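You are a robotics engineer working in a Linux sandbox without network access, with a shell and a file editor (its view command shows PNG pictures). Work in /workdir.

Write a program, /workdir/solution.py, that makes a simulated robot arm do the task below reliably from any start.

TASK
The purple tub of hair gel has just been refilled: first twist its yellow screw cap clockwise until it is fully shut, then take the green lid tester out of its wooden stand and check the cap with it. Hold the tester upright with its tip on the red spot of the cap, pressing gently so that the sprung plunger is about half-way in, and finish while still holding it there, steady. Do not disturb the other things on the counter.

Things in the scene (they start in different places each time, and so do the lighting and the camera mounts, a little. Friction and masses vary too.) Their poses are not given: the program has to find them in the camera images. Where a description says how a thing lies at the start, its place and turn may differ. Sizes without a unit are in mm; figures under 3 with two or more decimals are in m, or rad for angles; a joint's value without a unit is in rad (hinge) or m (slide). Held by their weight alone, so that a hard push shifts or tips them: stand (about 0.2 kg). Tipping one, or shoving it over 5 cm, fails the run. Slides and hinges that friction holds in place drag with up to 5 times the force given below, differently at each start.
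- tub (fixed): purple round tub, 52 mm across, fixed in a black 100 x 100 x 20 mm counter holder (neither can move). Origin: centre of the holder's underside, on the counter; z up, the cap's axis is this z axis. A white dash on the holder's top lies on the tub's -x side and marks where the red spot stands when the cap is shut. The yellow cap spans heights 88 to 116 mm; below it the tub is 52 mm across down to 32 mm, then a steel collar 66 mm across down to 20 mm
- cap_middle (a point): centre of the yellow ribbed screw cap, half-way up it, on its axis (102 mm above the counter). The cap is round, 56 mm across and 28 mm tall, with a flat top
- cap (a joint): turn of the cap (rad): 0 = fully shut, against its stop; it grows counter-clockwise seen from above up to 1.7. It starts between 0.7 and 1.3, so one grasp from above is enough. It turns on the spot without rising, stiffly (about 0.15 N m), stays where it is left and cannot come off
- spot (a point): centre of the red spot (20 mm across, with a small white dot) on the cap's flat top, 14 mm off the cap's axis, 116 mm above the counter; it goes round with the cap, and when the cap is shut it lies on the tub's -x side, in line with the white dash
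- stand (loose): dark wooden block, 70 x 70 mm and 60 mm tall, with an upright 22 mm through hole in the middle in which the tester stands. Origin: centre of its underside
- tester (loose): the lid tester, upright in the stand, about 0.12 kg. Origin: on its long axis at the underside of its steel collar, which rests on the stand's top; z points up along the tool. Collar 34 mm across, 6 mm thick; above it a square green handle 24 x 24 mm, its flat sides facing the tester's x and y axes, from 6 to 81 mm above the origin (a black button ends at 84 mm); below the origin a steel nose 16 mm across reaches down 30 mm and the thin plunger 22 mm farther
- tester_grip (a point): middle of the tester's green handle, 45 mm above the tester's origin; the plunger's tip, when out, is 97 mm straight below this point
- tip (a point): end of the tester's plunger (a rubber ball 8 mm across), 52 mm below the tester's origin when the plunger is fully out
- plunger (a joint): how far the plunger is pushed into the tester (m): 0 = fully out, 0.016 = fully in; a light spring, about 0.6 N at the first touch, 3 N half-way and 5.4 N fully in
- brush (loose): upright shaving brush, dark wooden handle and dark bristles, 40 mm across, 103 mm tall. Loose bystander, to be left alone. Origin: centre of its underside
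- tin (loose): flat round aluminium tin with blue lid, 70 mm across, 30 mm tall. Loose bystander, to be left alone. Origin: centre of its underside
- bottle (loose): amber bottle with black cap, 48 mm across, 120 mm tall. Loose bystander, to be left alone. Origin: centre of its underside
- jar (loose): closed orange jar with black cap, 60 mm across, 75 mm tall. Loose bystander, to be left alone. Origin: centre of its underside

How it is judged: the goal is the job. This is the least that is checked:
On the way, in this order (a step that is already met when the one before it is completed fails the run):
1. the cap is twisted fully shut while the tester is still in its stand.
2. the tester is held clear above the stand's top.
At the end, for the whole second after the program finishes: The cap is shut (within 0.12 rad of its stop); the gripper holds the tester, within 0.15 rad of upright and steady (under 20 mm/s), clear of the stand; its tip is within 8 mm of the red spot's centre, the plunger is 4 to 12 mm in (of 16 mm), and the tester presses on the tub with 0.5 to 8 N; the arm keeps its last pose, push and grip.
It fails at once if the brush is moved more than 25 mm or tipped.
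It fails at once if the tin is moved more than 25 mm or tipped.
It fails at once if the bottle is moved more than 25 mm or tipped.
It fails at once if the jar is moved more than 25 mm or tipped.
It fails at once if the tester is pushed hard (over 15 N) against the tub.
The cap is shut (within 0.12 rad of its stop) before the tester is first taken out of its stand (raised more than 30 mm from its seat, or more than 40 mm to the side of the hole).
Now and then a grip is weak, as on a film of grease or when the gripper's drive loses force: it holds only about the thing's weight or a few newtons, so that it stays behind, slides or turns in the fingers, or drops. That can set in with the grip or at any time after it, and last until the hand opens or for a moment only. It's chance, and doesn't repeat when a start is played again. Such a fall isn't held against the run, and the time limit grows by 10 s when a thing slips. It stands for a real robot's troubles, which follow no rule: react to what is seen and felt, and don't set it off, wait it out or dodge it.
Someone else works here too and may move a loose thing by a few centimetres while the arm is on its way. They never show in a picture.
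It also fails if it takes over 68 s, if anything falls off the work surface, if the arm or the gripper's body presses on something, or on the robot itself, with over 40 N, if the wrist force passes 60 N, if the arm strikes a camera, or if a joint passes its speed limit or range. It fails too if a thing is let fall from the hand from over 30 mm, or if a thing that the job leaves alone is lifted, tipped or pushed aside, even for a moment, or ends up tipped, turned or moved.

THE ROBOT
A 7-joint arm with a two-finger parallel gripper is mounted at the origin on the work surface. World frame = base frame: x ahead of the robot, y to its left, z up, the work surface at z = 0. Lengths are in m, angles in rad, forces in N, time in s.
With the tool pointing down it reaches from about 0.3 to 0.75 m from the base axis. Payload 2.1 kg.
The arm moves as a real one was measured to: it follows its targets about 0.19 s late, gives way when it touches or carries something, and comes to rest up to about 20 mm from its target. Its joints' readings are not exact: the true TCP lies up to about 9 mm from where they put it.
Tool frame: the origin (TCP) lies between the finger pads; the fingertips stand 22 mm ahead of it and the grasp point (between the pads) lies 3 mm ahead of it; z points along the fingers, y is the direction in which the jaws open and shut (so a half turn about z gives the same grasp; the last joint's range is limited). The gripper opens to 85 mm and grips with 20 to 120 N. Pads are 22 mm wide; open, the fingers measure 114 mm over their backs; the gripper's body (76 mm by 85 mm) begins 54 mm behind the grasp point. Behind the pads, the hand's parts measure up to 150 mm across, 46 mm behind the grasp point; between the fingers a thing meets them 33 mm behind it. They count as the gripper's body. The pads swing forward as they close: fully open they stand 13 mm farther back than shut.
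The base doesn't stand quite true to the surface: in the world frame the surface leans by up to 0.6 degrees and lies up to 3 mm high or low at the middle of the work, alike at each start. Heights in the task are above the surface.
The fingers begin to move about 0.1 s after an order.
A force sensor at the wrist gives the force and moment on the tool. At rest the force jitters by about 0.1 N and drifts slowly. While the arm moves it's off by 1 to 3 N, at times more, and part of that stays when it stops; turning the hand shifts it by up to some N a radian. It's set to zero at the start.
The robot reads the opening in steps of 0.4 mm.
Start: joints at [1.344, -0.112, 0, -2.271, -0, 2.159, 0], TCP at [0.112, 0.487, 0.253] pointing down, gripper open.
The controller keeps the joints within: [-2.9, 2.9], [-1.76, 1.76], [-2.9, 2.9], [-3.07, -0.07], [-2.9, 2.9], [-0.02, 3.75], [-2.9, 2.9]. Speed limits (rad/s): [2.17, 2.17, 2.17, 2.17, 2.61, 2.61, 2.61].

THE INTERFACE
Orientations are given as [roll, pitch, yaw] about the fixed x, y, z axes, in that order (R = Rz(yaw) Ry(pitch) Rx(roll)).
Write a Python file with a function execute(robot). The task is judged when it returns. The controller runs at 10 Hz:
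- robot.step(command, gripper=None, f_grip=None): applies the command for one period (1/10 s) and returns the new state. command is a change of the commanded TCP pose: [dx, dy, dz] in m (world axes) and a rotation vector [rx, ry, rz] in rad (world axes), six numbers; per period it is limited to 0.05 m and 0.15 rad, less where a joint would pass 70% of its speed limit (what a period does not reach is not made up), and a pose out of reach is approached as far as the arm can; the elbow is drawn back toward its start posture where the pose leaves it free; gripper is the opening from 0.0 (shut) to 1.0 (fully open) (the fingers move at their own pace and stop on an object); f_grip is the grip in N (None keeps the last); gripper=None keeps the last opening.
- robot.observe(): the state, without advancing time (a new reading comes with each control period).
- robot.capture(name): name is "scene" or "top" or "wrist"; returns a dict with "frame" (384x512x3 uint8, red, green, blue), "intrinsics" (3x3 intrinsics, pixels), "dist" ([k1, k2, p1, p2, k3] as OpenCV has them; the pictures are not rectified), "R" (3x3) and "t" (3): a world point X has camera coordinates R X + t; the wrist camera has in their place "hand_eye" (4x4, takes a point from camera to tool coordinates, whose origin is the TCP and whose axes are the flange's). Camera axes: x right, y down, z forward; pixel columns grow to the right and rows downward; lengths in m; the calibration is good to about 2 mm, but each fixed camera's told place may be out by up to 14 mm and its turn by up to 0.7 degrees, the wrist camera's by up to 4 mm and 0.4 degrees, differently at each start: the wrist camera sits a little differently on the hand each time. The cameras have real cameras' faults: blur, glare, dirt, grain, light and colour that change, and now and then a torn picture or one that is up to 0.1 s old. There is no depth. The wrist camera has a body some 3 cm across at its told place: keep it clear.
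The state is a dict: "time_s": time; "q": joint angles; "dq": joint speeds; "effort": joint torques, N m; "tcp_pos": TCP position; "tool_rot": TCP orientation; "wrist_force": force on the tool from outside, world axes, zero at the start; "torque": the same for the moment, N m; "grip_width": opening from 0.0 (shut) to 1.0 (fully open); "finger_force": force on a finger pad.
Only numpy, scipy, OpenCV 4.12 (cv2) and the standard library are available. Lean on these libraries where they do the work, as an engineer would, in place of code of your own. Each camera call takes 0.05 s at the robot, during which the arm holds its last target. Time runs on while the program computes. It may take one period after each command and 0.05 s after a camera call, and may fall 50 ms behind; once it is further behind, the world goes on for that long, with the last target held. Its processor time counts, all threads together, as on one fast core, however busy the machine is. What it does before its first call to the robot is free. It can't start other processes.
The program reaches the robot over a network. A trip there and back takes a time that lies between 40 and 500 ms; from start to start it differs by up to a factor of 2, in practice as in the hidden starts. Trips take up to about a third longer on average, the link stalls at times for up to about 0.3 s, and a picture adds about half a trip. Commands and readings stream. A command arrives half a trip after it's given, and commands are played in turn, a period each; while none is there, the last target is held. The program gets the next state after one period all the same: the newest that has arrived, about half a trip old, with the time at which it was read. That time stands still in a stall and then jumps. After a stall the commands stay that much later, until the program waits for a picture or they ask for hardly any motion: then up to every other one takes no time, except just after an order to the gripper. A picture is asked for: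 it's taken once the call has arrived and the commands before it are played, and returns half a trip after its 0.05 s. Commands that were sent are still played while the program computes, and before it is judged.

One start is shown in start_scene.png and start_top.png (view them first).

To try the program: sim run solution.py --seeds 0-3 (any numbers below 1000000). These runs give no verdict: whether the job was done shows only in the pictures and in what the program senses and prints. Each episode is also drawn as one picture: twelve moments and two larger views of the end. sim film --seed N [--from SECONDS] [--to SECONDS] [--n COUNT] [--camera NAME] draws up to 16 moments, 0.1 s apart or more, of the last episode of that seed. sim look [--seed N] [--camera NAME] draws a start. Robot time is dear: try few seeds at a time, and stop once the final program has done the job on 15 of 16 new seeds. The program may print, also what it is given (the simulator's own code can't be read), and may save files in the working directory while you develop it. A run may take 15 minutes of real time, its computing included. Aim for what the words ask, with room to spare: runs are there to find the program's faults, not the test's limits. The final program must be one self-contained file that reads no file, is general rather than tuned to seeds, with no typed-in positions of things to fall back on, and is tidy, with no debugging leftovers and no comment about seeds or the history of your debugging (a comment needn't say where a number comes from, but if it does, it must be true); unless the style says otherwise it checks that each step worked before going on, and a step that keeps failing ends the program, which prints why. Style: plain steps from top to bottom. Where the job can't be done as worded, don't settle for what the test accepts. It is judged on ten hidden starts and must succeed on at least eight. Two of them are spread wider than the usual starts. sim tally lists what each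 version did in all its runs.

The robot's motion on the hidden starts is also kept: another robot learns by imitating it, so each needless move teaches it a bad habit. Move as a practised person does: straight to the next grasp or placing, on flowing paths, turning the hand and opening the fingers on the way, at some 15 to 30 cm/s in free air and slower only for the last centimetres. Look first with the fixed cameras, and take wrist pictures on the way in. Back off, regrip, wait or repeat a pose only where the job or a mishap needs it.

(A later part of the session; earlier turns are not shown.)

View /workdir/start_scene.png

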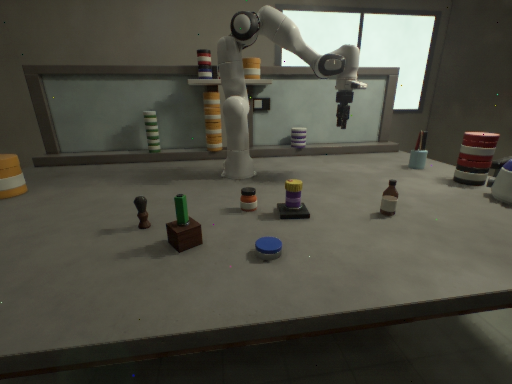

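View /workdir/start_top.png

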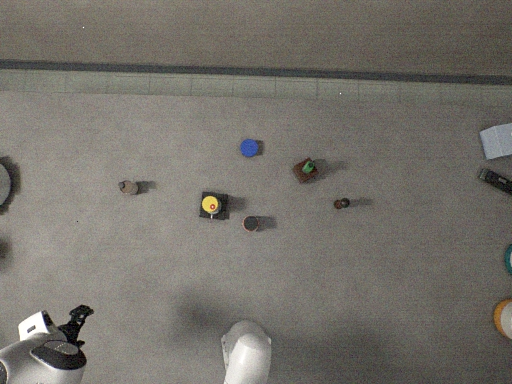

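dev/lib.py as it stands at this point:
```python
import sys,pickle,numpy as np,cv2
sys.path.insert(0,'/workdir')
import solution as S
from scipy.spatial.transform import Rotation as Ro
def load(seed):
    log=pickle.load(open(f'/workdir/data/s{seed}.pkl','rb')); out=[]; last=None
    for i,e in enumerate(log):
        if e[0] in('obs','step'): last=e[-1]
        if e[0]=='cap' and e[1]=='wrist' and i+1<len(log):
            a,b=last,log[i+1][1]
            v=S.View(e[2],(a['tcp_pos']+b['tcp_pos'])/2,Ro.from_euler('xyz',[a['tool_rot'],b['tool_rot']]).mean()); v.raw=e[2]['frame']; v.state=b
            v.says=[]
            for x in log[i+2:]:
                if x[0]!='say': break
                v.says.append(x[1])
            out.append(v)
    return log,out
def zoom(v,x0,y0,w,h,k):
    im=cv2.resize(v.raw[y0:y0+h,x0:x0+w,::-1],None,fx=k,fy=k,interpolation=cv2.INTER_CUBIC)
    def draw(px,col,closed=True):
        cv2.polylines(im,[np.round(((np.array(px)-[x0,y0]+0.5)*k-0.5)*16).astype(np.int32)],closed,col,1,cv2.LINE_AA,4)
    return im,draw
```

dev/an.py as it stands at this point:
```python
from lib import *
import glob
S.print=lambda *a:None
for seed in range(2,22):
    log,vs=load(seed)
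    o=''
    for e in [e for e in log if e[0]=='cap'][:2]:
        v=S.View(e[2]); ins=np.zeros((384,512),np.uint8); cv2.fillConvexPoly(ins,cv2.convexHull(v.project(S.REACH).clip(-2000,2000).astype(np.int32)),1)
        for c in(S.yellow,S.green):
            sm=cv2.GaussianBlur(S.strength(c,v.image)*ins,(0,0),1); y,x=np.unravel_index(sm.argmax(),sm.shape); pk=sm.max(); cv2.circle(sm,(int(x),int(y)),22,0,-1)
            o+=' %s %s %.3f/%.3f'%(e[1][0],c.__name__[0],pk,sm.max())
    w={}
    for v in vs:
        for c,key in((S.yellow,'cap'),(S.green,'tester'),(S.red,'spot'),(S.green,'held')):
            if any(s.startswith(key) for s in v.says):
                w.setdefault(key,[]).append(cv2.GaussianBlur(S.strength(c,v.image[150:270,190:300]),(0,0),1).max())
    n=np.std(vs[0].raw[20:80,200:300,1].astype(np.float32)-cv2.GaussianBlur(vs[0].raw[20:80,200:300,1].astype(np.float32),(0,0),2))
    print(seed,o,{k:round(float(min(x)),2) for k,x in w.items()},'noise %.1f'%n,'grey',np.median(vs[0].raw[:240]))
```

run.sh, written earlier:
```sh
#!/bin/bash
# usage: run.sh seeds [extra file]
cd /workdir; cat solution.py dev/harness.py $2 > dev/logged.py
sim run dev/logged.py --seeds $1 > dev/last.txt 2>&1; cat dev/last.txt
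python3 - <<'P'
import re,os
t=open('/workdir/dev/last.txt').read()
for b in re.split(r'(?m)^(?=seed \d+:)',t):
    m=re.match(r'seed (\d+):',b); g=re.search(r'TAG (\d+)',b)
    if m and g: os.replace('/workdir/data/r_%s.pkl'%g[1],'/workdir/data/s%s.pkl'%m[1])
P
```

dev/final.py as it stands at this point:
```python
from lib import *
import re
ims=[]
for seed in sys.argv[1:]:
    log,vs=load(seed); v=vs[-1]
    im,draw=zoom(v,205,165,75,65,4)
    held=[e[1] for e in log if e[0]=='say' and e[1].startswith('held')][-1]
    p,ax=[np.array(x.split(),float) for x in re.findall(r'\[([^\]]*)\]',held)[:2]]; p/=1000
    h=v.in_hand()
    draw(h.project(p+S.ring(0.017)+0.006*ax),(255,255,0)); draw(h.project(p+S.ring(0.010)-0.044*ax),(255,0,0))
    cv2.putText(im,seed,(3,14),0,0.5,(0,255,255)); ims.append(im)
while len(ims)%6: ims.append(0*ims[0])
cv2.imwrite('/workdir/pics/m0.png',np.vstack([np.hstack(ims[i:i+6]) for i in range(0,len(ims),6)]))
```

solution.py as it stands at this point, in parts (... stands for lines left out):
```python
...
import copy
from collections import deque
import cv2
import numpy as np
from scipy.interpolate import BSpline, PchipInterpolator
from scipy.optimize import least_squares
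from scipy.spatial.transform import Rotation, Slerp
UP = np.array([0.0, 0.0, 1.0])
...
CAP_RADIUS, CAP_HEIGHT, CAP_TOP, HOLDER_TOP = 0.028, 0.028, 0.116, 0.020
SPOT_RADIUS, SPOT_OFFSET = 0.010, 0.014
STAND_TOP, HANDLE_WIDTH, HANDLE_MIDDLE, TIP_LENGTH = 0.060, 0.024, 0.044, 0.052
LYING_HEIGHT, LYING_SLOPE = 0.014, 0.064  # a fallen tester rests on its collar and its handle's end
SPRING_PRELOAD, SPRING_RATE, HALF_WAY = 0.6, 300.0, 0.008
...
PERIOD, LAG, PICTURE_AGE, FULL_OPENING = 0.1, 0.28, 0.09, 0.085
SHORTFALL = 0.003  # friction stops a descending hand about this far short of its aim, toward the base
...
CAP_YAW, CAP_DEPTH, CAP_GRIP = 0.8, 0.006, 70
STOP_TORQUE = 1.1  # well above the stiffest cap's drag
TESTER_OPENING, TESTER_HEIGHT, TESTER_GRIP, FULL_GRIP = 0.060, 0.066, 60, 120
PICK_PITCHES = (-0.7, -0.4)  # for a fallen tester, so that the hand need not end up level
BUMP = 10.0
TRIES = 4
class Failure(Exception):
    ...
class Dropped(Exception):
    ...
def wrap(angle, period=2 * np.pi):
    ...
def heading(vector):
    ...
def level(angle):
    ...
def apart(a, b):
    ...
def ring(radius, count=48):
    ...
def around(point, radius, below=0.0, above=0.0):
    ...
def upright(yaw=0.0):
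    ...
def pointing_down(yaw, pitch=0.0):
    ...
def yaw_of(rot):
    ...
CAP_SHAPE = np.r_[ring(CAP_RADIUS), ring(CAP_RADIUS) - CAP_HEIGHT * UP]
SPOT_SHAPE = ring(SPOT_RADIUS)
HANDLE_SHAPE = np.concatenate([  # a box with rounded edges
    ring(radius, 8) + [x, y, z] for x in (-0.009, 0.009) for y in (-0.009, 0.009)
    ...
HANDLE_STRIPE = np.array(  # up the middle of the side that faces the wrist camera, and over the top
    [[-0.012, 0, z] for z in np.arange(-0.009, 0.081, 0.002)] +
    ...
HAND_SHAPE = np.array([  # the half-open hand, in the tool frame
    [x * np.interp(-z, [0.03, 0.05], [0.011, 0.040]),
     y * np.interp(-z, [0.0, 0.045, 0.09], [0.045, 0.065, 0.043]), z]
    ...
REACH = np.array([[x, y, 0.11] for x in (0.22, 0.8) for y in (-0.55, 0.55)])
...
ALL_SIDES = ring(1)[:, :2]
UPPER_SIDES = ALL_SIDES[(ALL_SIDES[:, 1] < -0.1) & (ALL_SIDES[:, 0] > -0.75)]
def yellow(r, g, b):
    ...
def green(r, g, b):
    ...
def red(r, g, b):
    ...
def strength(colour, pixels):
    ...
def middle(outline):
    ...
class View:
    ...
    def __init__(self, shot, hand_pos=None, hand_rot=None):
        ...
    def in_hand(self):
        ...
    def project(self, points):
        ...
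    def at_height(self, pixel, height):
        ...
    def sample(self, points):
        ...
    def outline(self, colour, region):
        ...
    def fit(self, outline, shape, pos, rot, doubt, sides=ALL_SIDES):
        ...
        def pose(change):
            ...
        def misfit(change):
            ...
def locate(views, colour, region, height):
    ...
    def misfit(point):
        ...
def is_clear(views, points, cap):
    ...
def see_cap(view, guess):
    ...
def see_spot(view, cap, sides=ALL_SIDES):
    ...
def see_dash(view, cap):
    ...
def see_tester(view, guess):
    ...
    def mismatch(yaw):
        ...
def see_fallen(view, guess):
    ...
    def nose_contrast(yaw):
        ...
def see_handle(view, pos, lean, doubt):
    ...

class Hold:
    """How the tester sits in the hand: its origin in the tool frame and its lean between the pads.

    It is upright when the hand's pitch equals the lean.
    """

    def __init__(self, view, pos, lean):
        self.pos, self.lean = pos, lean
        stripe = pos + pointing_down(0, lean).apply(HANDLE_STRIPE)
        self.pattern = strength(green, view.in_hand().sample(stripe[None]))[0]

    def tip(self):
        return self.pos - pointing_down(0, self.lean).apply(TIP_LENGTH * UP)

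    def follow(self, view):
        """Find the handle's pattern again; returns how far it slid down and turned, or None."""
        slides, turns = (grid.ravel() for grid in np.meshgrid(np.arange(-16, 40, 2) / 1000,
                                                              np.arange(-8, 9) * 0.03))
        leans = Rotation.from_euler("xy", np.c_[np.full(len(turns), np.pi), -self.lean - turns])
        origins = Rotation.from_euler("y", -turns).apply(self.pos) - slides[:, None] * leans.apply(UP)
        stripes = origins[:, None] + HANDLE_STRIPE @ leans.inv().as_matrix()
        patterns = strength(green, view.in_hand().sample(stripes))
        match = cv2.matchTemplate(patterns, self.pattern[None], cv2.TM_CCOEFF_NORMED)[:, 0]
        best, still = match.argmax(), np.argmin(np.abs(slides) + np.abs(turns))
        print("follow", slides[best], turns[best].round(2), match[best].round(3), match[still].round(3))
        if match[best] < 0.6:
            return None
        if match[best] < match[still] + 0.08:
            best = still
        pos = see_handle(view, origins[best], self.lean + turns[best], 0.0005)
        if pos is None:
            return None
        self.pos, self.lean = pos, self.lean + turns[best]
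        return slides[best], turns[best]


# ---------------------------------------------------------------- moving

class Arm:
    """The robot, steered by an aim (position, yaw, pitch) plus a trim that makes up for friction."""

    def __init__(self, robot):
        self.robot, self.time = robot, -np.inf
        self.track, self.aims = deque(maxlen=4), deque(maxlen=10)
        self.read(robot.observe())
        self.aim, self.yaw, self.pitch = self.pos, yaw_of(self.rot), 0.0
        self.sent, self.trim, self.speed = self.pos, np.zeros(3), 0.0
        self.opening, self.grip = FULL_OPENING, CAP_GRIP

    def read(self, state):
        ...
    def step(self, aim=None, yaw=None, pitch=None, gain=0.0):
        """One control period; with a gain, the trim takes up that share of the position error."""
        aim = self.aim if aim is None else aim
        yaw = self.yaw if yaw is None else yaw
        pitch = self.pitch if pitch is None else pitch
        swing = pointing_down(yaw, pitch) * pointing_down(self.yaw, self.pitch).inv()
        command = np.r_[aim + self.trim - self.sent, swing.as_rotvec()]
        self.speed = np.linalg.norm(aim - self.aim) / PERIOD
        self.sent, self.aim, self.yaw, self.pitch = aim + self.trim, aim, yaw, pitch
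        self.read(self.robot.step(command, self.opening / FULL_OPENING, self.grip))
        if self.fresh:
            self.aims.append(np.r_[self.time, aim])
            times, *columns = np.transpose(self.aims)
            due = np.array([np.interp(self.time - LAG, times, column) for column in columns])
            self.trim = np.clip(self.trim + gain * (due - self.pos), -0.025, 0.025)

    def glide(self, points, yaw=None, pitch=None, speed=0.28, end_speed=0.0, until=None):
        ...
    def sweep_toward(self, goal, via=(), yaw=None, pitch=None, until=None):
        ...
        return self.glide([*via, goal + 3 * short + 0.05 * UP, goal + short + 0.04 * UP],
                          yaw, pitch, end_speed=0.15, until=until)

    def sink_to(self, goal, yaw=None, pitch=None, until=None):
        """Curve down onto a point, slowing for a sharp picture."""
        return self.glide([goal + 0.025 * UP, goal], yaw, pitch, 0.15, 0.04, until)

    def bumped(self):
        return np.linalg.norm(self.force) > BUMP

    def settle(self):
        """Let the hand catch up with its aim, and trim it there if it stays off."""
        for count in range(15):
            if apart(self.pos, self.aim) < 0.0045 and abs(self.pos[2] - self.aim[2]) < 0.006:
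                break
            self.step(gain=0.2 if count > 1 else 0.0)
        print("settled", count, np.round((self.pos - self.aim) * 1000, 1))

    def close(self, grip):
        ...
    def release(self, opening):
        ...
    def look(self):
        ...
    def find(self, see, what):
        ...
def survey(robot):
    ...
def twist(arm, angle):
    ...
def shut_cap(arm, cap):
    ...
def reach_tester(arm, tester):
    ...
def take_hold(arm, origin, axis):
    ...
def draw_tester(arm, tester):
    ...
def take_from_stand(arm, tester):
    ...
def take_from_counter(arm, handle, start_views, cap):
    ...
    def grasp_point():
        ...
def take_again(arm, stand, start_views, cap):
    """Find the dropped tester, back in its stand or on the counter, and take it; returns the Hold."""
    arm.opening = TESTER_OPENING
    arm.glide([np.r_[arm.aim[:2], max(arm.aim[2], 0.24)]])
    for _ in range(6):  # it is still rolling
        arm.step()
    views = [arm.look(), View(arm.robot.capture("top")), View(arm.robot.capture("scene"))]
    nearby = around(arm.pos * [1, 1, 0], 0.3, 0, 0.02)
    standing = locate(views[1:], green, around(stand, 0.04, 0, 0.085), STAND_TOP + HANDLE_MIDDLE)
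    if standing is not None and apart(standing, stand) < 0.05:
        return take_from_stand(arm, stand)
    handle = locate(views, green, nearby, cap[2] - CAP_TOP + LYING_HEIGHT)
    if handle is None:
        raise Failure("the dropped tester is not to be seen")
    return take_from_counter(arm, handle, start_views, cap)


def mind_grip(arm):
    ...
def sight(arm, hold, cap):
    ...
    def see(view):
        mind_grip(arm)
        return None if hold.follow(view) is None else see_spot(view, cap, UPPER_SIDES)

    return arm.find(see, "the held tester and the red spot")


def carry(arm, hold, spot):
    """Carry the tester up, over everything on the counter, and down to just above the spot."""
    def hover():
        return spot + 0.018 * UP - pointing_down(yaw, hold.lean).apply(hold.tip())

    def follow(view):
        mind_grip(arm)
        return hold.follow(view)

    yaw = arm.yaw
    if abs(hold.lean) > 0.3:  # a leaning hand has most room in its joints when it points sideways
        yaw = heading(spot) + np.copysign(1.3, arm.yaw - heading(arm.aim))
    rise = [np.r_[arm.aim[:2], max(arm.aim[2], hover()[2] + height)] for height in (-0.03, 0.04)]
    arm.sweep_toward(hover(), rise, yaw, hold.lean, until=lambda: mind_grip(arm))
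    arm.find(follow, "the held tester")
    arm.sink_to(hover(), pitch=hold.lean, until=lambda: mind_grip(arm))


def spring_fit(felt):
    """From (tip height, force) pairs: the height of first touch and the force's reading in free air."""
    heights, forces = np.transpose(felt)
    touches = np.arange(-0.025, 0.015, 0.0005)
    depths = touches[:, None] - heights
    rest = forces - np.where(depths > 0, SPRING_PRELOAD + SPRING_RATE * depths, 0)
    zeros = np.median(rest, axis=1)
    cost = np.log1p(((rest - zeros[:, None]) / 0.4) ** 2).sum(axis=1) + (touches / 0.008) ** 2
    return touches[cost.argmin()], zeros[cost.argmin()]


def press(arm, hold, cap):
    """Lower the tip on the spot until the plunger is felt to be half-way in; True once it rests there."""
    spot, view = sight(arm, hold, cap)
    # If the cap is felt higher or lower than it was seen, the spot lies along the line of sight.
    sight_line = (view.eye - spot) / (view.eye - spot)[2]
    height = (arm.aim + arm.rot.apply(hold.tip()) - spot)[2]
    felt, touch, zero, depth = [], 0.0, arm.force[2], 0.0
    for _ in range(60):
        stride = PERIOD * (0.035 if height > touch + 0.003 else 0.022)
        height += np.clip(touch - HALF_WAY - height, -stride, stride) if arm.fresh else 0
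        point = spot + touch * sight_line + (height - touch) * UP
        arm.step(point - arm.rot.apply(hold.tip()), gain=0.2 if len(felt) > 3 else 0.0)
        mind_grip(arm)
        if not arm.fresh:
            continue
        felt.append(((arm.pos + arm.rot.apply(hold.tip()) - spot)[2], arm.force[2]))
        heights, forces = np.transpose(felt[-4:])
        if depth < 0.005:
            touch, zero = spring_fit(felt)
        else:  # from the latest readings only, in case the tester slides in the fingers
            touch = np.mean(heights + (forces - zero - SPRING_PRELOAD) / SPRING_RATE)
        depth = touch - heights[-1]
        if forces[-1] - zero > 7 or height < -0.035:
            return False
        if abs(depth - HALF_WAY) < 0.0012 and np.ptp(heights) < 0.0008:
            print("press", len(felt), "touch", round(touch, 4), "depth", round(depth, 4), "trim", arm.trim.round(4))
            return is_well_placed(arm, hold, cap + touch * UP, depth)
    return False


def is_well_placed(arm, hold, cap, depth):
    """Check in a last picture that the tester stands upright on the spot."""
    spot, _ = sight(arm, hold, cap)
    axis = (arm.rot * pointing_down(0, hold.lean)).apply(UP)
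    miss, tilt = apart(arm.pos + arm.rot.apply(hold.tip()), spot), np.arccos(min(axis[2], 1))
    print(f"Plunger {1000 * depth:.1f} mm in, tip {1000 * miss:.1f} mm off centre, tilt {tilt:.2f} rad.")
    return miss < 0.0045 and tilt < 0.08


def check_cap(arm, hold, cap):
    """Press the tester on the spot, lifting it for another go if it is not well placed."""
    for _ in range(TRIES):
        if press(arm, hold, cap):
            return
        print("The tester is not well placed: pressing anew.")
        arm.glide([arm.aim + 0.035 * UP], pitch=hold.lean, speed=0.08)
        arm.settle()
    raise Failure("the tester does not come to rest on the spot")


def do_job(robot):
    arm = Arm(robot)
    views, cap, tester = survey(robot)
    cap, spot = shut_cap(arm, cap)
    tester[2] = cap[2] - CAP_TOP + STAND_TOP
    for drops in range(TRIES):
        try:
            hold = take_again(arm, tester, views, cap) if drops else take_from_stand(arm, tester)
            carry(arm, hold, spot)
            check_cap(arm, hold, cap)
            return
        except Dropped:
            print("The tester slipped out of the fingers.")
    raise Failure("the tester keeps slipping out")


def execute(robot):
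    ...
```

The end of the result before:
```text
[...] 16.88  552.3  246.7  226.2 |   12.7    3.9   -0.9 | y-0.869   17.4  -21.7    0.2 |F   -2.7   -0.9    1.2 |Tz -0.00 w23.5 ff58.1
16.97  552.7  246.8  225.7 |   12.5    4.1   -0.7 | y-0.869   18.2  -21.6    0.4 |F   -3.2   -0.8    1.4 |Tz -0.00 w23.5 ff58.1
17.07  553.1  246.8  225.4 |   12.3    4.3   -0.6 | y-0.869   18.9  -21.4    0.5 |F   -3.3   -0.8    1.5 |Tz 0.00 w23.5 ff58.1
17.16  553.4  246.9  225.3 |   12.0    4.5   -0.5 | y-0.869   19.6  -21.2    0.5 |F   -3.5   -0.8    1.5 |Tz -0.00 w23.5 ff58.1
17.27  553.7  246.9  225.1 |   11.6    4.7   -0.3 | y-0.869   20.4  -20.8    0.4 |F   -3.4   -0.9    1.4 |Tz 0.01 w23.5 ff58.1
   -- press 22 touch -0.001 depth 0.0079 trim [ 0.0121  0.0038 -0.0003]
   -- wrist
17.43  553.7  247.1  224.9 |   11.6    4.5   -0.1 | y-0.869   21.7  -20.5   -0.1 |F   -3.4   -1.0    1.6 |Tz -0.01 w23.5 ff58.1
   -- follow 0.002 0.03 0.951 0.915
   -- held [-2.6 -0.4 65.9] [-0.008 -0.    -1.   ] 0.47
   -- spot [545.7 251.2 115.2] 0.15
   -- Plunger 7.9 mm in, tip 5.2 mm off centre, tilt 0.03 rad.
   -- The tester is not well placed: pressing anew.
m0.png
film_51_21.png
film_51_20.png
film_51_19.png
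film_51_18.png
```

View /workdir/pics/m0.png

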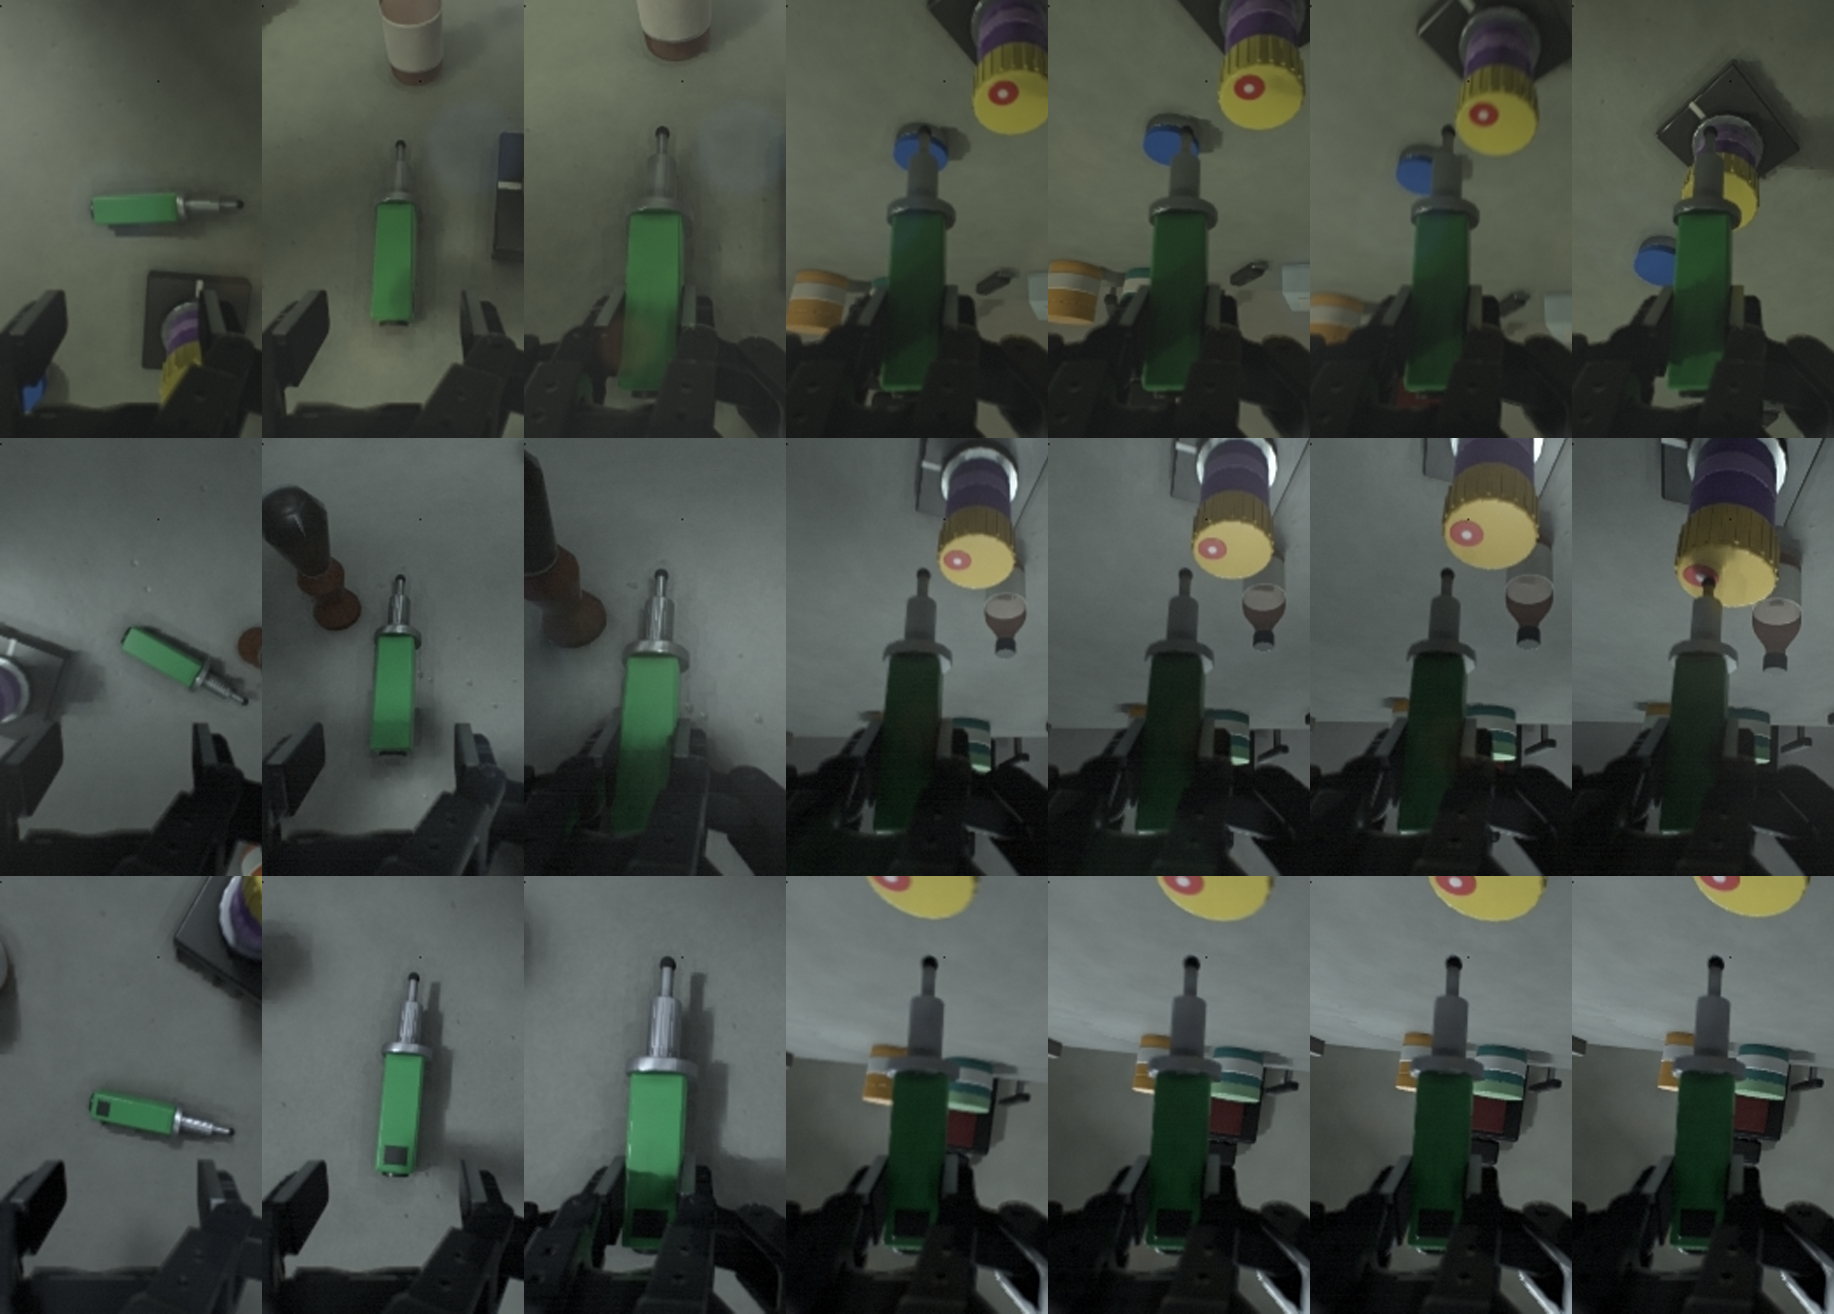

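```bash
cd /workdir; python3 - <<'EOF'
s=open('solution.py').read()
def rep(a,b,n=1):
    global s
    assert s.count(a)>=1,a
    s=s.replace(a,b)
def between(a,b,new):
    global s
    i=s.index(a); j=s.index(b,i) if b else len(s)
    s=s[:i]+new+s[j:]
between("    def __init__(self, view, pos, lean):","# ---------------------------------------------------------------- moving",'''    def __init__(self, view, pos, lean):
        self.pos, self.lean = pos, lean
        self.pattern = self.green_along(view, pos + pointing_down(0, lean).apply(HANDLE_STRIPE)[None])

    @staticmethod
    def green_along(view, stripes):
        return np.clip(10 * strength(green, view.in_hand().sample(stripes)), 0, 1)

    def tip(self):
        return self.pos - pointing_down(0, self.lean).apply(TIP_LENGTH * UP)

    def follow(self, view):
        """Find the handle's pattern again; returns how far it slid down and turned, or None."""
        slides, turns = np.mgrid[-8:20, -8:9].reshape(2, -1) * [[0.002], [0.03]]
        rots = Rotation.from_euler("xy", np.c_[np.full(len(turns), np.pi), -self.lean - turns])
        origins = Rotation.from_euler("y", -turns).apply(self.pos) - slides[:, None] * rots.apply(UP)
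        stripes = origins[:, None] + HANDLE_STRIPE @ rots.inv().as_matrix()
        mismatch = np.abs(self.green_along(view, stripes) - self.pattern).mean(axis=1)
        moved = (slides != 0) | (turns != 0)
        best = np.argmin(mismatch + 0.015 * moved + 0.3 * np.abs(turns))  # small changes are likelier
        print("follow", slides[best], turns[best].round(2), mismatch[best].round(3), mismatch[~moved].round(3), mismatch.min().round(3))
        if mismatch[best] > 0.22:
            return None
        self.pos, self.lean = origins[best], self.lean + turns[best]
        return slides[best], turns[best]


''')
rep("""            self.trim = np.clip(self.trim + gain * (due - self.pos), -0.025, 0.025)
""","""            pull = gain * (due - self.pos)
            self.trim = np.clip(self.trim + pull + 3 * (pull - self.pull) * (gain > 0), -0.025, 0.025)
            self.pull = pull
""")
rep("self.sent, self.trim, self.speed = self.pos, np.zeros(3), 0.0","self.sent, self.speed = self.pos, 0.0\n        self.trim, self.pull = np.zeros(3), np.zeros(3)")
rep("with a gain, the trim takes up that share of the position error.","with a gain (per axis, if need be), a PI law adjusts the trim.")
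rep("self.step(gain=0.2 if count > 1 else 0.0)","self.step(gain=0.15 if count > 1 else 0.0)")
rep("    def bumped(self):",'''    def wait(self, periods):
        for _ in range(periods):
            self.step()

    def bumped(self):''')
rep("""    for _ in range(6):  # it is still rolling
        arm.step()
""","    arm.wait(6)  # for the tester to come to rest\n")
between("def carry(","def spring_fit(",'''def carry(arm, hold, cap, spot):
    """Carry the tester up, over everything on the counter, and down to just above the spot."""
    def tip_above(height):
        return spot + height * UP - pointing_down(yaw, hold.lean).apply(hold.tip())

    def follow(view):
        mind_grip(arm)
        return hold.follow(view)

    yaw = arm.yaw
    if abs(hold.lean) > 0.3:  # a leaning hand has most room in its joints when it points sideways
        yaw = heading(spot) + np.copysign(1.3, arm.yaw - heading(arm.aim))
    cruise = tip_above(0.07)
    rise = [np.r_[arm.aim[:2], max(arm.aim[2], height)] for height in (cruise[2] - 0.08, cruise[2])]
    arm.trim = SHORTFALL * level(heading(spot))
    arm.glide([*rise, cruise, tip_above(0.045)], yaw, hold.lean, end_speed=0.08,
              until=lambda: mind_grip(arm))
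    _, view = arm.find(follow, "the held tester")
    seen = see_spot(view, cap, UPPER_SIDES)
    spot = spot if seen is None else seen
    arm.glide([tip_above(0.035), tip_above(0.02)], yaw, hold.lean, 0.08, 0.04, lambda: mind_grip(arm))


''')
rep("carry(arm, hold, spot)","carry(arm, hold, cap, spot)")
between("def press(","def do_job(",'''def press(arm, hold, cap):
    """Lower the tip on the spot until the plunger is felt to rest half-way in.

    Returns how much higher the cap was felt than expected and the plunger's travel, or None.
    """
    spot, view = sight(arm, hold, cap)
    sight_line = (view.eye - spot) / (view.eye - spot)[2]
    height = (arm.aim + arm.rot.apply(hold.tip()) - spot)[2]
    felt, touch, zero, depth = [], 0.0, arm.force[2], 0.0
    for _ in range(60):
        if depth < 0.002:  # if the cap lies lower than it seemed, the spot is farther along the sight line
            target, gain = spot + min(touch, 0) * (sight_line - UP), np.array([0.15, 0.15, 0.15])
        else:  # the rubber tip does not slide, so there is no steering it sideways
            gain = np.array([0, 0, 0.15])
        stride = PERIOD * (0.03 if height > touch + 0.003 else 0.022) * arm.fresh
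        height += np.clip(touch - HALF_WAY - height, -stride, stride)
        arm.step(target + height * UP - arm.rot.apply(hold.tip()), gain=gain * (len(felt) > 2))
        mind_grip(arm)
        if not arm.fresh:
            continue
        felt.append(((arm.pos + arm.rot.apply(hold.tip()) - spot)[2], arm.force[2]))
        heights, forces = np.transpose(felt[-4:])
        if depth < 0.005:
            touch, zero = spring_fit(felt)
        else:  # from the latest readings only, in case the tester slides in the fingers
            touch = np.mean(heights + (forces - zero - SPRING_PRELOAD) / SPRING_RATE)
        depth = touch - heights[-1]
        if forces[-1] - zero > 7 or height < -0.035:
            break
        if abs(depth - HALF_WAY) < 0.0012 and np.ptp(heights) < 0.0008:
            print("press", len(felt), "touch", round(touch, 4), "depth", round(depth, 4), "trim", arm.trim.round(4), "ctl", (1000 * (arm.pos + arm.rot.apply(hold.tip()) - target)).round(1))
            return touch, depth
    return None


def check_cap(arm, hold, cap):
    """Press the tester on the spot, and lift it for another go if it is not well placed."""
    for _ in range(TRIES):
        pressed = press(arm, hold, cap)
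        if pressed is not None:
            touch, depth = pressed
            cap = cap + touch * UP
            spot, _ = sight(arm, hold, cap)
            miss = apart(arm.pos + arm.rot.apply(hold.tip()), spot)
            tilt = np.arcsin(apart((arm.rot * pointing_down(0, hold.lean)).apply(UP), UP))
            print(f"Plunger {1000 * depth:.1f} mm in, tip {1000 * miss:.1f} mm off, tilt {tilt:.2f} rad.")
            if miss < 0.005 and tilt < 0.08:
                return
        print("The tester is not well placed: pressing anew.")
        arm.glide([arm.aim + 0.035 * UP], pitch=hold.lean, speed=0.08, until=lambda: mind_grip(arm))
        arm.wait(3)
    raise Failure("the tester does not come to rest on the spot")


''')
open('solution.py','w').write(s)
EOF
cd dev; cat > an.py <<'EOF'
from lib import *
import re
out=[]
S.print=lambda *a:out.append(' '.join(map(str,a[1:])))
for seed in sys.argv[1:]:
    log,vs=load(seed); hold=None
    for v in vs:
        if v.says and v.says[0].startswith('held') and v.state['finger_force']>30:
            p,ax=[np.array(x.split(),float) for x in re.findall(r'\[([^\]]*)\]',v.says[0])[:2]]
            if hold is None or v.state['tcp_pos'][2]<0.06 : hold=S.Hold(v,p/1000,np.arctan2(ax[0],-ax[2])); out.append('NEW'); continue
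        if hold is not None and v.state['finger_force']>30: hold.follow(v)
    print(seed,' | '.join(out)); out.clear()
EOF
python3 an.py $(seq 6 23)
```

```text
6 NEW | 0.0 0.0 0.025 [0.025] 0.025 | 0.0 0.0 0.045 [0.045] 0.045 | 0.0 0.0 0.037 [0.037] 0.037 | 0.0 0.0 0.027 [0.027] 0.027 | 0.0 0.0 0.023 [0.023] 0.023
7 NEW | 0.0 0.0 0.031 [0.031] 0.031 | 0.0 0.0 0.03 [0.03] 0.03 | 0.0 0.0 0.04 [0.04] 0.04 | 0.0 0.0 0.044 [0.044] 0.037
8 NEW | 0.0 0.0 0.009 [0.009] 0.009 | -0.002 -0.03 0.06 [0.089] 0.06 | 0.0 0.0 0.06 [0.06] 0.06 | 0.0 0.0 0.058 [0.058] 0.058
9 NEW | 0.0 0.0 0.016 [0.016] 0.016 | 0.0 0.03 0.022 [0.053] 0.022 | 0.0 0.0 0.022 [0.022] 0.022 | 0.0 0.0 0.024 [0.024] 0.024 | 0.0 0.0 0.025 [0.025] 0.025
10 NEW | 0.0 0.0 0.001 [0.001] 0.001 | 0.0 0.0 0.006 [0.006] 0.006 | 0.0 0.0 0.006 [0.006] 0.006 | 0.0 0.0 0.006 [0.006] 0.006
11 NEW | 0.0 0.0 0.012 [0.012] 0.012 | 0.0 0.0 0.006 [0.006] 0.006 | 0.0 0.0 0.026 [0.026] 0.026 | 0.0 0.0 0.042 [0.042] 0.042 | 0.0 0.0 0.027 [0.027] 0.027
12 NEW | 0.0 0.0 0.003 [0.003] 0.003 | 0.0 0.0 0.027 [0.027] 0.027 | 0.0 0.0 0.025 [0.025] 0.025 | 0.0 0.0 0.023 [0.023] 0.023
13 NEW | 0.002 0.0 0.012 [0.082] 0.012 | 0.0 0.0 0.011 [0.011] 0.011 | 0.0 0.0 0.027 [0.027] 0.027 | 0.0 0.0 0.021 [0.021] 0.021 | 0.0 0.0 0.018 [0.018] 0.018
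14 NEW | 0.0 0.0 0.071 [0.071] 0.067 | 0.0 0.0 0.044 [0.044] 0.044 | 0.0 0.0 0.034 [0.034] 0.034 | 0.0 0.0 0.057 [0.057] 0.057 | 0.0 0.0 0.048 [0.048] 0.042
15 NEW | 0.0 0.0 0.02 [0.02] 0.02 | 0.0 0.0 0.037 [0.037] 0.037 | 0.0 0.0 0.029 [0.029] 0.029 | 0.0 0.0 0.027 [0.027] 0.027
16 NEW | 0.0 0.0 0.01 [0.01] 0.01 | 0.0 0.0 0.025 [0.025] 0.025 | 0.0 0.0 0.023 [0.023] 0.023 | 0.0 0.0 0.041 [0.041] 0.041
17 NEW | 0.0 0.0 0.009 [0.009] 0.009 | 0.0 0.0 0.046 [0.046] 0.035 | 0.0 0.0 0.047 [0.047] 0.04 | 0.0 0.0 0.029 [0.029] 0.029
18 NEW | 0.0 0.0 0.005 [0.005] 0.005 | NEW | -0.002 -0.03 0.201 [0.26] 0.195 | 0.0 0.0 0.115 [0.115] 0.113 | 0.0 0.0 0.211 [0.211] 0.194 | 0.0 0.0 0.07 [0.07] 0.064 | 0.0 0.0 0.072 [0.072] 0.068 | 0.0 0.0 0.075 [0.075] 0.064 | 0.0 0.0 0.073 [0.073] 0.065
19 NEW | 0.0 0.0 0.016 [0.016] 0.016 | NEW | 0.0 0.0 0.063 [0.063] 0.062 | 0.0 0.0 0.032 [0.032] 0.028 | 0.0 0.0 0.069 [0.069] 0.057 | 0.0 0.0 0.178 [0.178] 0.143 | 0.0 0.0 0.03 [0.03] 0.026 | 0.0 0.0 0.076 [0.076] 0.03 | 0.0 0.0 0.089 [0.089] 0.067 | 0.0 0.0 0.029 [0.029] 0.025 | 0.0 0.0 0.043 [0.043] 0.032 | 0.0 0.0 0.168 [0.168] 0.126
20 NEW | 0.0 0.0 0.006 [0.006] 0.006 | NEW | 0.0 0.0 0.01 [0.01] 0.01 | 0.0 0.0 0.019 [0.019] 0.019 | 0.0 0.0 0.017 [0.017] 0.014 | 0.0 0.0 0.016 [0.016] 0.016
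21 NEW | 0.0 0.0 0.03 [0.03] 0.03
22 NEW | 0.0 0.0 0.009 [0.009] 0.009 | 0.0 0.0 0.046 [0.046] 0.046 | 0.0 0.0 0.06 [0.06] 0.036 | 0.0 0.0 0.047 [0.047] 0.031
23 NEW | 0.0 0.0 0.008 [0.008] 0.008 | 0.0 0.0 0.049 [0.049] 0.049 | 0.0 0.0 0.032 [0.032] 0.032 | 0.0 0.0 0.016 [0.016] 0.016 | 0.0 0.0 0.024 [0.024] 0.024 | 0.0 0.0 0.035 [0.035] 0.035 | 0.0 0.0 0.038 [0.038] 0.038 | 0.0 0.0 0.041 [0.041] 0.041 | 0.0 0.0 0.036 [0.036] 0.036
```

```bash
cd /workdir; sed -i 's/return np.clip(10 \* strength(green, view.in_hand().sample(stripes)), 0, 1)/return np.interp(strength(green, view.in_hand().sample(stripes)), [0.03, 0.12], [0, 1])/; s/mismatch + 0.015 \* moved/mismatch + 0.04 * moved/; s/mismatch\[best\] > 0.22/mismatch[best] > 0.3/' solution.py; cd dev; python3 an.py $(seq 6 23) | sed 's/0.0 0.0 [0-9.]* //g'; cd ..; dev/run.sh 23 | grep -v -e drawn -e follow -e held -e locate;  dev/run.sh 18-20 dev/drop.py | grep -v -e drawn -e locate -e ' cap \[' -e 'tester \[' -e closed
```

```text
6 NEW | [0.019] 0.019 | [0.03] 0.03 | [0.026] 0.026 | [0.022] 0.022 | [0.012] 0.012
7 NEW | [0.044] 0.04 | [0.03] 0.03 | [0.036] 0.036 | [0.045] 0.033
8 NEW | [0.008] 0.008 | [0.127] 0.087 | [0.107] 0.076 | [0.123] 0.081
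9 NEW | [0.02] 0.02 | [0.059] 0.024 | [0.058] 0.024 | [0.059] 0.025 | [0.057] 0.026
10 NEW | [0.001] 0.001 | [0.005] 0.005 | [0.006] 0.006 | [0.005] 0.005
11 NEW | [0.008] 0.008 | [0.006] 0.006 | [0.024] 0.024 | [0.027] 0.027 | [0.021] 0.021
12 NEW | [0.003] 0.003 | [0.031] 0.031 | [0.031] 0.031 | [0.023] 0.023
13 NEW | 0.002 0.0 0.013 [0.086] 0.013 | [0.013] 0.013 | [0.022] 0.022 | [0.021] 0.021 | [0.019] 0.019
14 NEW | [0.043] 0.041 | [0.031] 0.031 | [0.03] 0.03 | [0.046] 0.045 | [0.039] 0.024
15 NEW | [0.016] 0.016 | [0.04] 0.04 | [0.035] 0.035 | [0.029] 0.029
16 NEW | [0.008] 0.008 | [0.033] 0.033 | [0.03] 0.03 | [0.059] 0.059
17 NEW | [0.006] 0.006 | [0.042] 0.033 | [0.047] 0.033 | [0.023] 0.023
18 NEW | [0.005] 0.005 | NEW | -0.002 -0.03 0.316 [0.41] 0.316 | -0.002 0.0 0.204 [0.291] 0.204 | [0.329] 0.329 | [0.119] 0.119 | [0.126] 0.123 | [0.121] 0.121 | [0.124] 0.124
19 NEW | [0.015] 0.015 | NEW | [0.14] 0.139 | [0.108] 0.104 | [0.128] 0.121 | [0.331] 0.311 | [0.058] 0.044 | [0.166] 0.138 | [0.19] 0.186 | [0.062] 0.059 | [0.092] 0.076 | [0.315] 0.292
20 NEW | [0.005] 0.005 | NEW | [0.02] 0.02 | [0.032] 0.029 | [0.023] 0.015 | [0.027] 0.024
21 NEW | [0.028] 0.028
22 NEW | [0.005] 0.005 | [0.032] 0.032 | [0.04] 0.031 | [0.029] 0.029
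23 NEW | [0.008] 0.008 | [0.101] 0.101 | [0.06] 0.06 | [0.032] 0.032 | [0.036] 0.036 | [0.067] 0.067 | [0.077] 0.077 | [0.077] 0.077 | [0.074] 0.074
seed 23: ran (18.55 s)
  peaks (forces smoothed over 0.04 s; joint_speed as a share of its limit): {'wrist_N': 11.2, 'joint_speed': 0.41}
  printed:
    2.4 cap [559.8 248.3 114.8] 0.7
    3.1 cap [554.6 249.1 118. ] 0.54
    3.1 spot [539.4 244.9 118. ] 0.43
    3.1 angle 0.9363834334522263
    3.9 settled 2 [1.2 0.2 3.4]
    4.5 closed 0.0542 81
    6.1 stop at 0.9836889293409925 expected 0.9363834334522263
    8.7 tester [ 480.3 -144.6   60.6] 0.671 0.37
    9.7 tester [ 478.3 -149.    61.4] 0.7 0.43
    10.6 settled 1 [ 0.6 -1.5  2.1]
    11.2 closed 0.0231 68
    14.5 spot [546.4 246.  118. ] 0.16
    15.1 spot [546.5 252.2 118. ] 0.13
    17.1 press 20 touch -0.0028 depth 0.0068 trim [ 0.0023  0.0012 -0.0018] ctl [ 1.7 -0.1 -9.7]
    17.2 spot [545.4 251.3 115.1] 0.25
    17.2 Plunger 6.8 mm in, tip 3.4 mm off, tilt 0.02 rad.
    TAG 07270
1 run
seed 18: ran (19.59 s, 0.22 s of it while the program computed)
  peaks (forces smoothed over 0.04 s; joint_speed as a share of its limit): {'wrist_N': 10.2, 'joint_speed': 0.42}
  printed:
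    4.7 spot [ 641.1 -272.   123.8] 0.59
    4.7 angle 1.129519539238677
    5.5 settled 2 [0.5 1.4 0.8]
    8.0 stop at 1.228149572034507 expected 1.129519539238677
    12.2 held [-3.3 -0.6 66. ] [ 0. -0. -1.] 0.27
    12.2 settled 0 [ 1.7 -0.3  3.9]
    13.0 held [-0.4 -0.7 65. ] [-0.01 -0.   -1.  ] 0.13
    13.7 follow 0.0 0.0 0.007 [0.007] 0.007
    15.7 The tester slipped out of the fingers.
    18.1 fallen [ 601.6 -175.5   21.5] -1.859 0.33 33.93753 3.6142945
    18.1 taken 15 287
    18.1 taken 11 245
    18.1 Stopped: the fallen tester lies too close to other things to be picked up.
    TAG 58151
seed 19: ran (35.28 s, 0.22 s of it while the program computed)
  peaks (forces smoothed over 0.04 s; joint_speed as a share of its limit): {'wrist_N': 17.27, 'joint_speed': 0.56}
  printed:
    4.4 spot [ 481.2 -260.6  114.9] 0.15
    4.4 angle 0.9542484625296481
    5.2 settled 2 [-0.4  0.1  4.4]
    7.6 stop at 1.0822266495999084 expected 0.9542484625296481
    12.2 held [-1.  -0.4 66. ] [ 0. -0. -1.] 0.48
    12.2 settled 0 [-0.7  1.7 -0.1]
    12.8 held [-0.9  1.8 64.3] [-0.016 -0.    -1.   ] 0.12
    13.5 follow 0.0 0.0 0.015 [0.015] 0.015
    15.6 The tester slipped out of the fingers.
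    18.1 fallen [502.2 -63.3  16.3] -1.291 0.28 21.336454 3.9904497
    18.1 taken 16 301
    18.1 taken 0 259
    21.1 settled 2 [ 1.7 -3.5  2.9]
    21.3 fallen [495.4 -61.1  21. ] -1.287 0.31 13.095564 5.8028183
    22.7 settled 2 [ 1.9 -3.3  2.5]
    23.4 held [-51.    0.4  31.5] [ 0.943 -0.    -0.332] 0.25
    26.3 follow 0.0 0.0 0.088 [0.088] 0.078
    26.3 spot [ 481.4 -249.8  114.9] 0.09
    26.7 follow 0.0 0.0 0.165 [0.165] 0.137
    26.7 spot [ 479.3 -253.   114.9] 0.11
    29.2 press 25 touch 0.0089 depth 0.0069 trim [ 0.0084 -0.0002 -0.0056] ctl [ 1.9 -2.8  1.9]
    29.5 follow 0.0 0.0 0.052 [0.052] 0.052
    29.5 spot [ 482.4 -240.5  123.8] 0.13
    29.5 Plunger 6.9 mm in, tip 15.0 mm off, tilt 0.03 rad.
    29.5 The tester is not well placed: pressing anew.
    30.5 follow -0.002 -0.03 0.138 [0.227] 0.133
    30.5 spot [ 482.3 -241.4  123.8] 0.13
    33.8 press 32 touch -0.0008 depth 0.0069 trim [-0.0008  0.0005 -0.0061] ctl [-1.   0.9 -7.7]
    33.9 follow 0.0 0.0 0.229 [0.229] 0.204
    33.9 spot [ 481.7 -242.2  123. ] 0.06
    33.9 Plunger 6.9 mm in, tip 1.1 mm off, tilt 0.05 rad.
    33.9 Done: the cap is shut and the tester is held on the spot.
    TAG 86012
seed 20: ran (41.91 s, 0.15 s of it while the program computed)
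  peaks (forces smoothed over 0.04 s; joint_speed as a share of its limit): {'wrist_N': 12.28, 'joint_speed': 0.71}
  printed:
    4.2 spot [ 446.4 -242.7  121.5] 0.51
    4.2 angle 0.68069479508718
    5.0 settled 2 [-0.6  0.3  5.5]
    7.1 stop at 0.7616607547577185 expected 0.68069479508718
    11.2 held [-2.8  0.2 66. ] [ 0. -0. -1.] 0.26
    11.2 settled 0 [-0.9  1.1  5.5]
    11.9 held [ 0.1  0.2 64.4] [-0.017 -0.    -1.   ] 0.1
    12.6 follow 0.0 0.0 0.005 [0.005] 0.005
    14.4 The tester slipped out of the fingers.
    16.9 fallen [ 550.6 -278.2   22.6] -1.158 0.27 55.253086 0.9047605
    16.9 taken 13 287
    16.9 taken 0 245
    20.1 settled 1 [ 1.  -0.9 -3.9]
    20.2 fallen [ 547.4 -278.2   24.8] -1.157 0.27 39.44717 1.9457097
    21.4 settled 0 [0.  0.  1.5]
    22.1 held [-48.2  -3.1  23.9] [ 0.951 -0.    -0.309] 0.31
    25.1 follow -0.002 0.0 0.027 [0.079] 0.027
    25.1 spot [ 453.8 -230.8  121.5] 0.14
    25.6 follow 0.0 0.0 0.028 [0.028] 0.021
    25.6 spot [ 452.  -233.1  121.5] 0.17
    28.2 press 26 touch 0.0033 depth 0.007 trim [ 0.0118 -0.0064 -0.0007] ctl [-0.5 -0.6 -3.8]
    28.4 follow 0.0 0.0 0.033 [0.033] 0.031
    28.4 spot [ 453.6 -225.1  124.7] 0.37
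    28.4 Plunger 7.0 mm in, tip 9.0 mm off, tilt 0.09 rad.
    28.4 The tester is not well placed: pressing anew.
    29.6 follow 0.0 0.0 0.033 [0.033] 0.024
    29.6 spot [ 453.6 -227.3  124.7] 0.26
    31.8 press 21 touch -0.0014 depth 0.007 trim [ 0.008  -0.0058 -0.0007] ctl [-0.7  2.4 -8.4]
    32.0 follow 0.0 0.0 0.032 [0.032] 0.027
    32.0 spot [ 452.6 -227.7  123.4] 0.33
    32.0 Plunger 7.0 mm in, tip 1.9 mm off, tilt 0.08 rad.
    32.0 The tester is not well placed: pressing anew.
    33.1 follow 0.0 0.0 0.037 [0.037] 0.026
    33.1 spot [ 452.8 -228.7  123.4] 0.2
    35.5 press 23 touch 0.0008 depth 0.0072 trim [ 0.0076 -0.0051 -0.0008] ctl [-4.3 -0.6 -6.3]
    35.8 follow 0.0 0.0 0.026 [0.026] 0.024
    35.8 spot [ 453.2 -225.7  124.2] 0.31
    35.8 Plunger 7.2 mm in, tip 5.9 mm off, tilt 0.09 rad.
    35.8 The tester is not well placed: pressing anew.
    36.9 follow 0.0 0.0 0.033 [0.033] 0.025
    36.9 spot [ 453.4 -227.4  124.2] 0.29
    39.5 press 26 touch -0.0004 depth 0.0069 trim [ 0.0078 -0.0046 -0.0003] ctl [-4.8 -0.6 -7.4]
    39.6 follow 0.0 0.0 0.029 [0.029] 0.029
    39.6 spot [ 452.9 -226.7  123.8] 0.35
    39.6 Plunger 6.9 mm in, tip 4.6 mm off, tilt 0.09 rad.
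    39.6 The tester is not well placed: pressing anew.
    40.5 Stopped: the tester does not come to rest on the spot.
    TAG 19312
3 run
```

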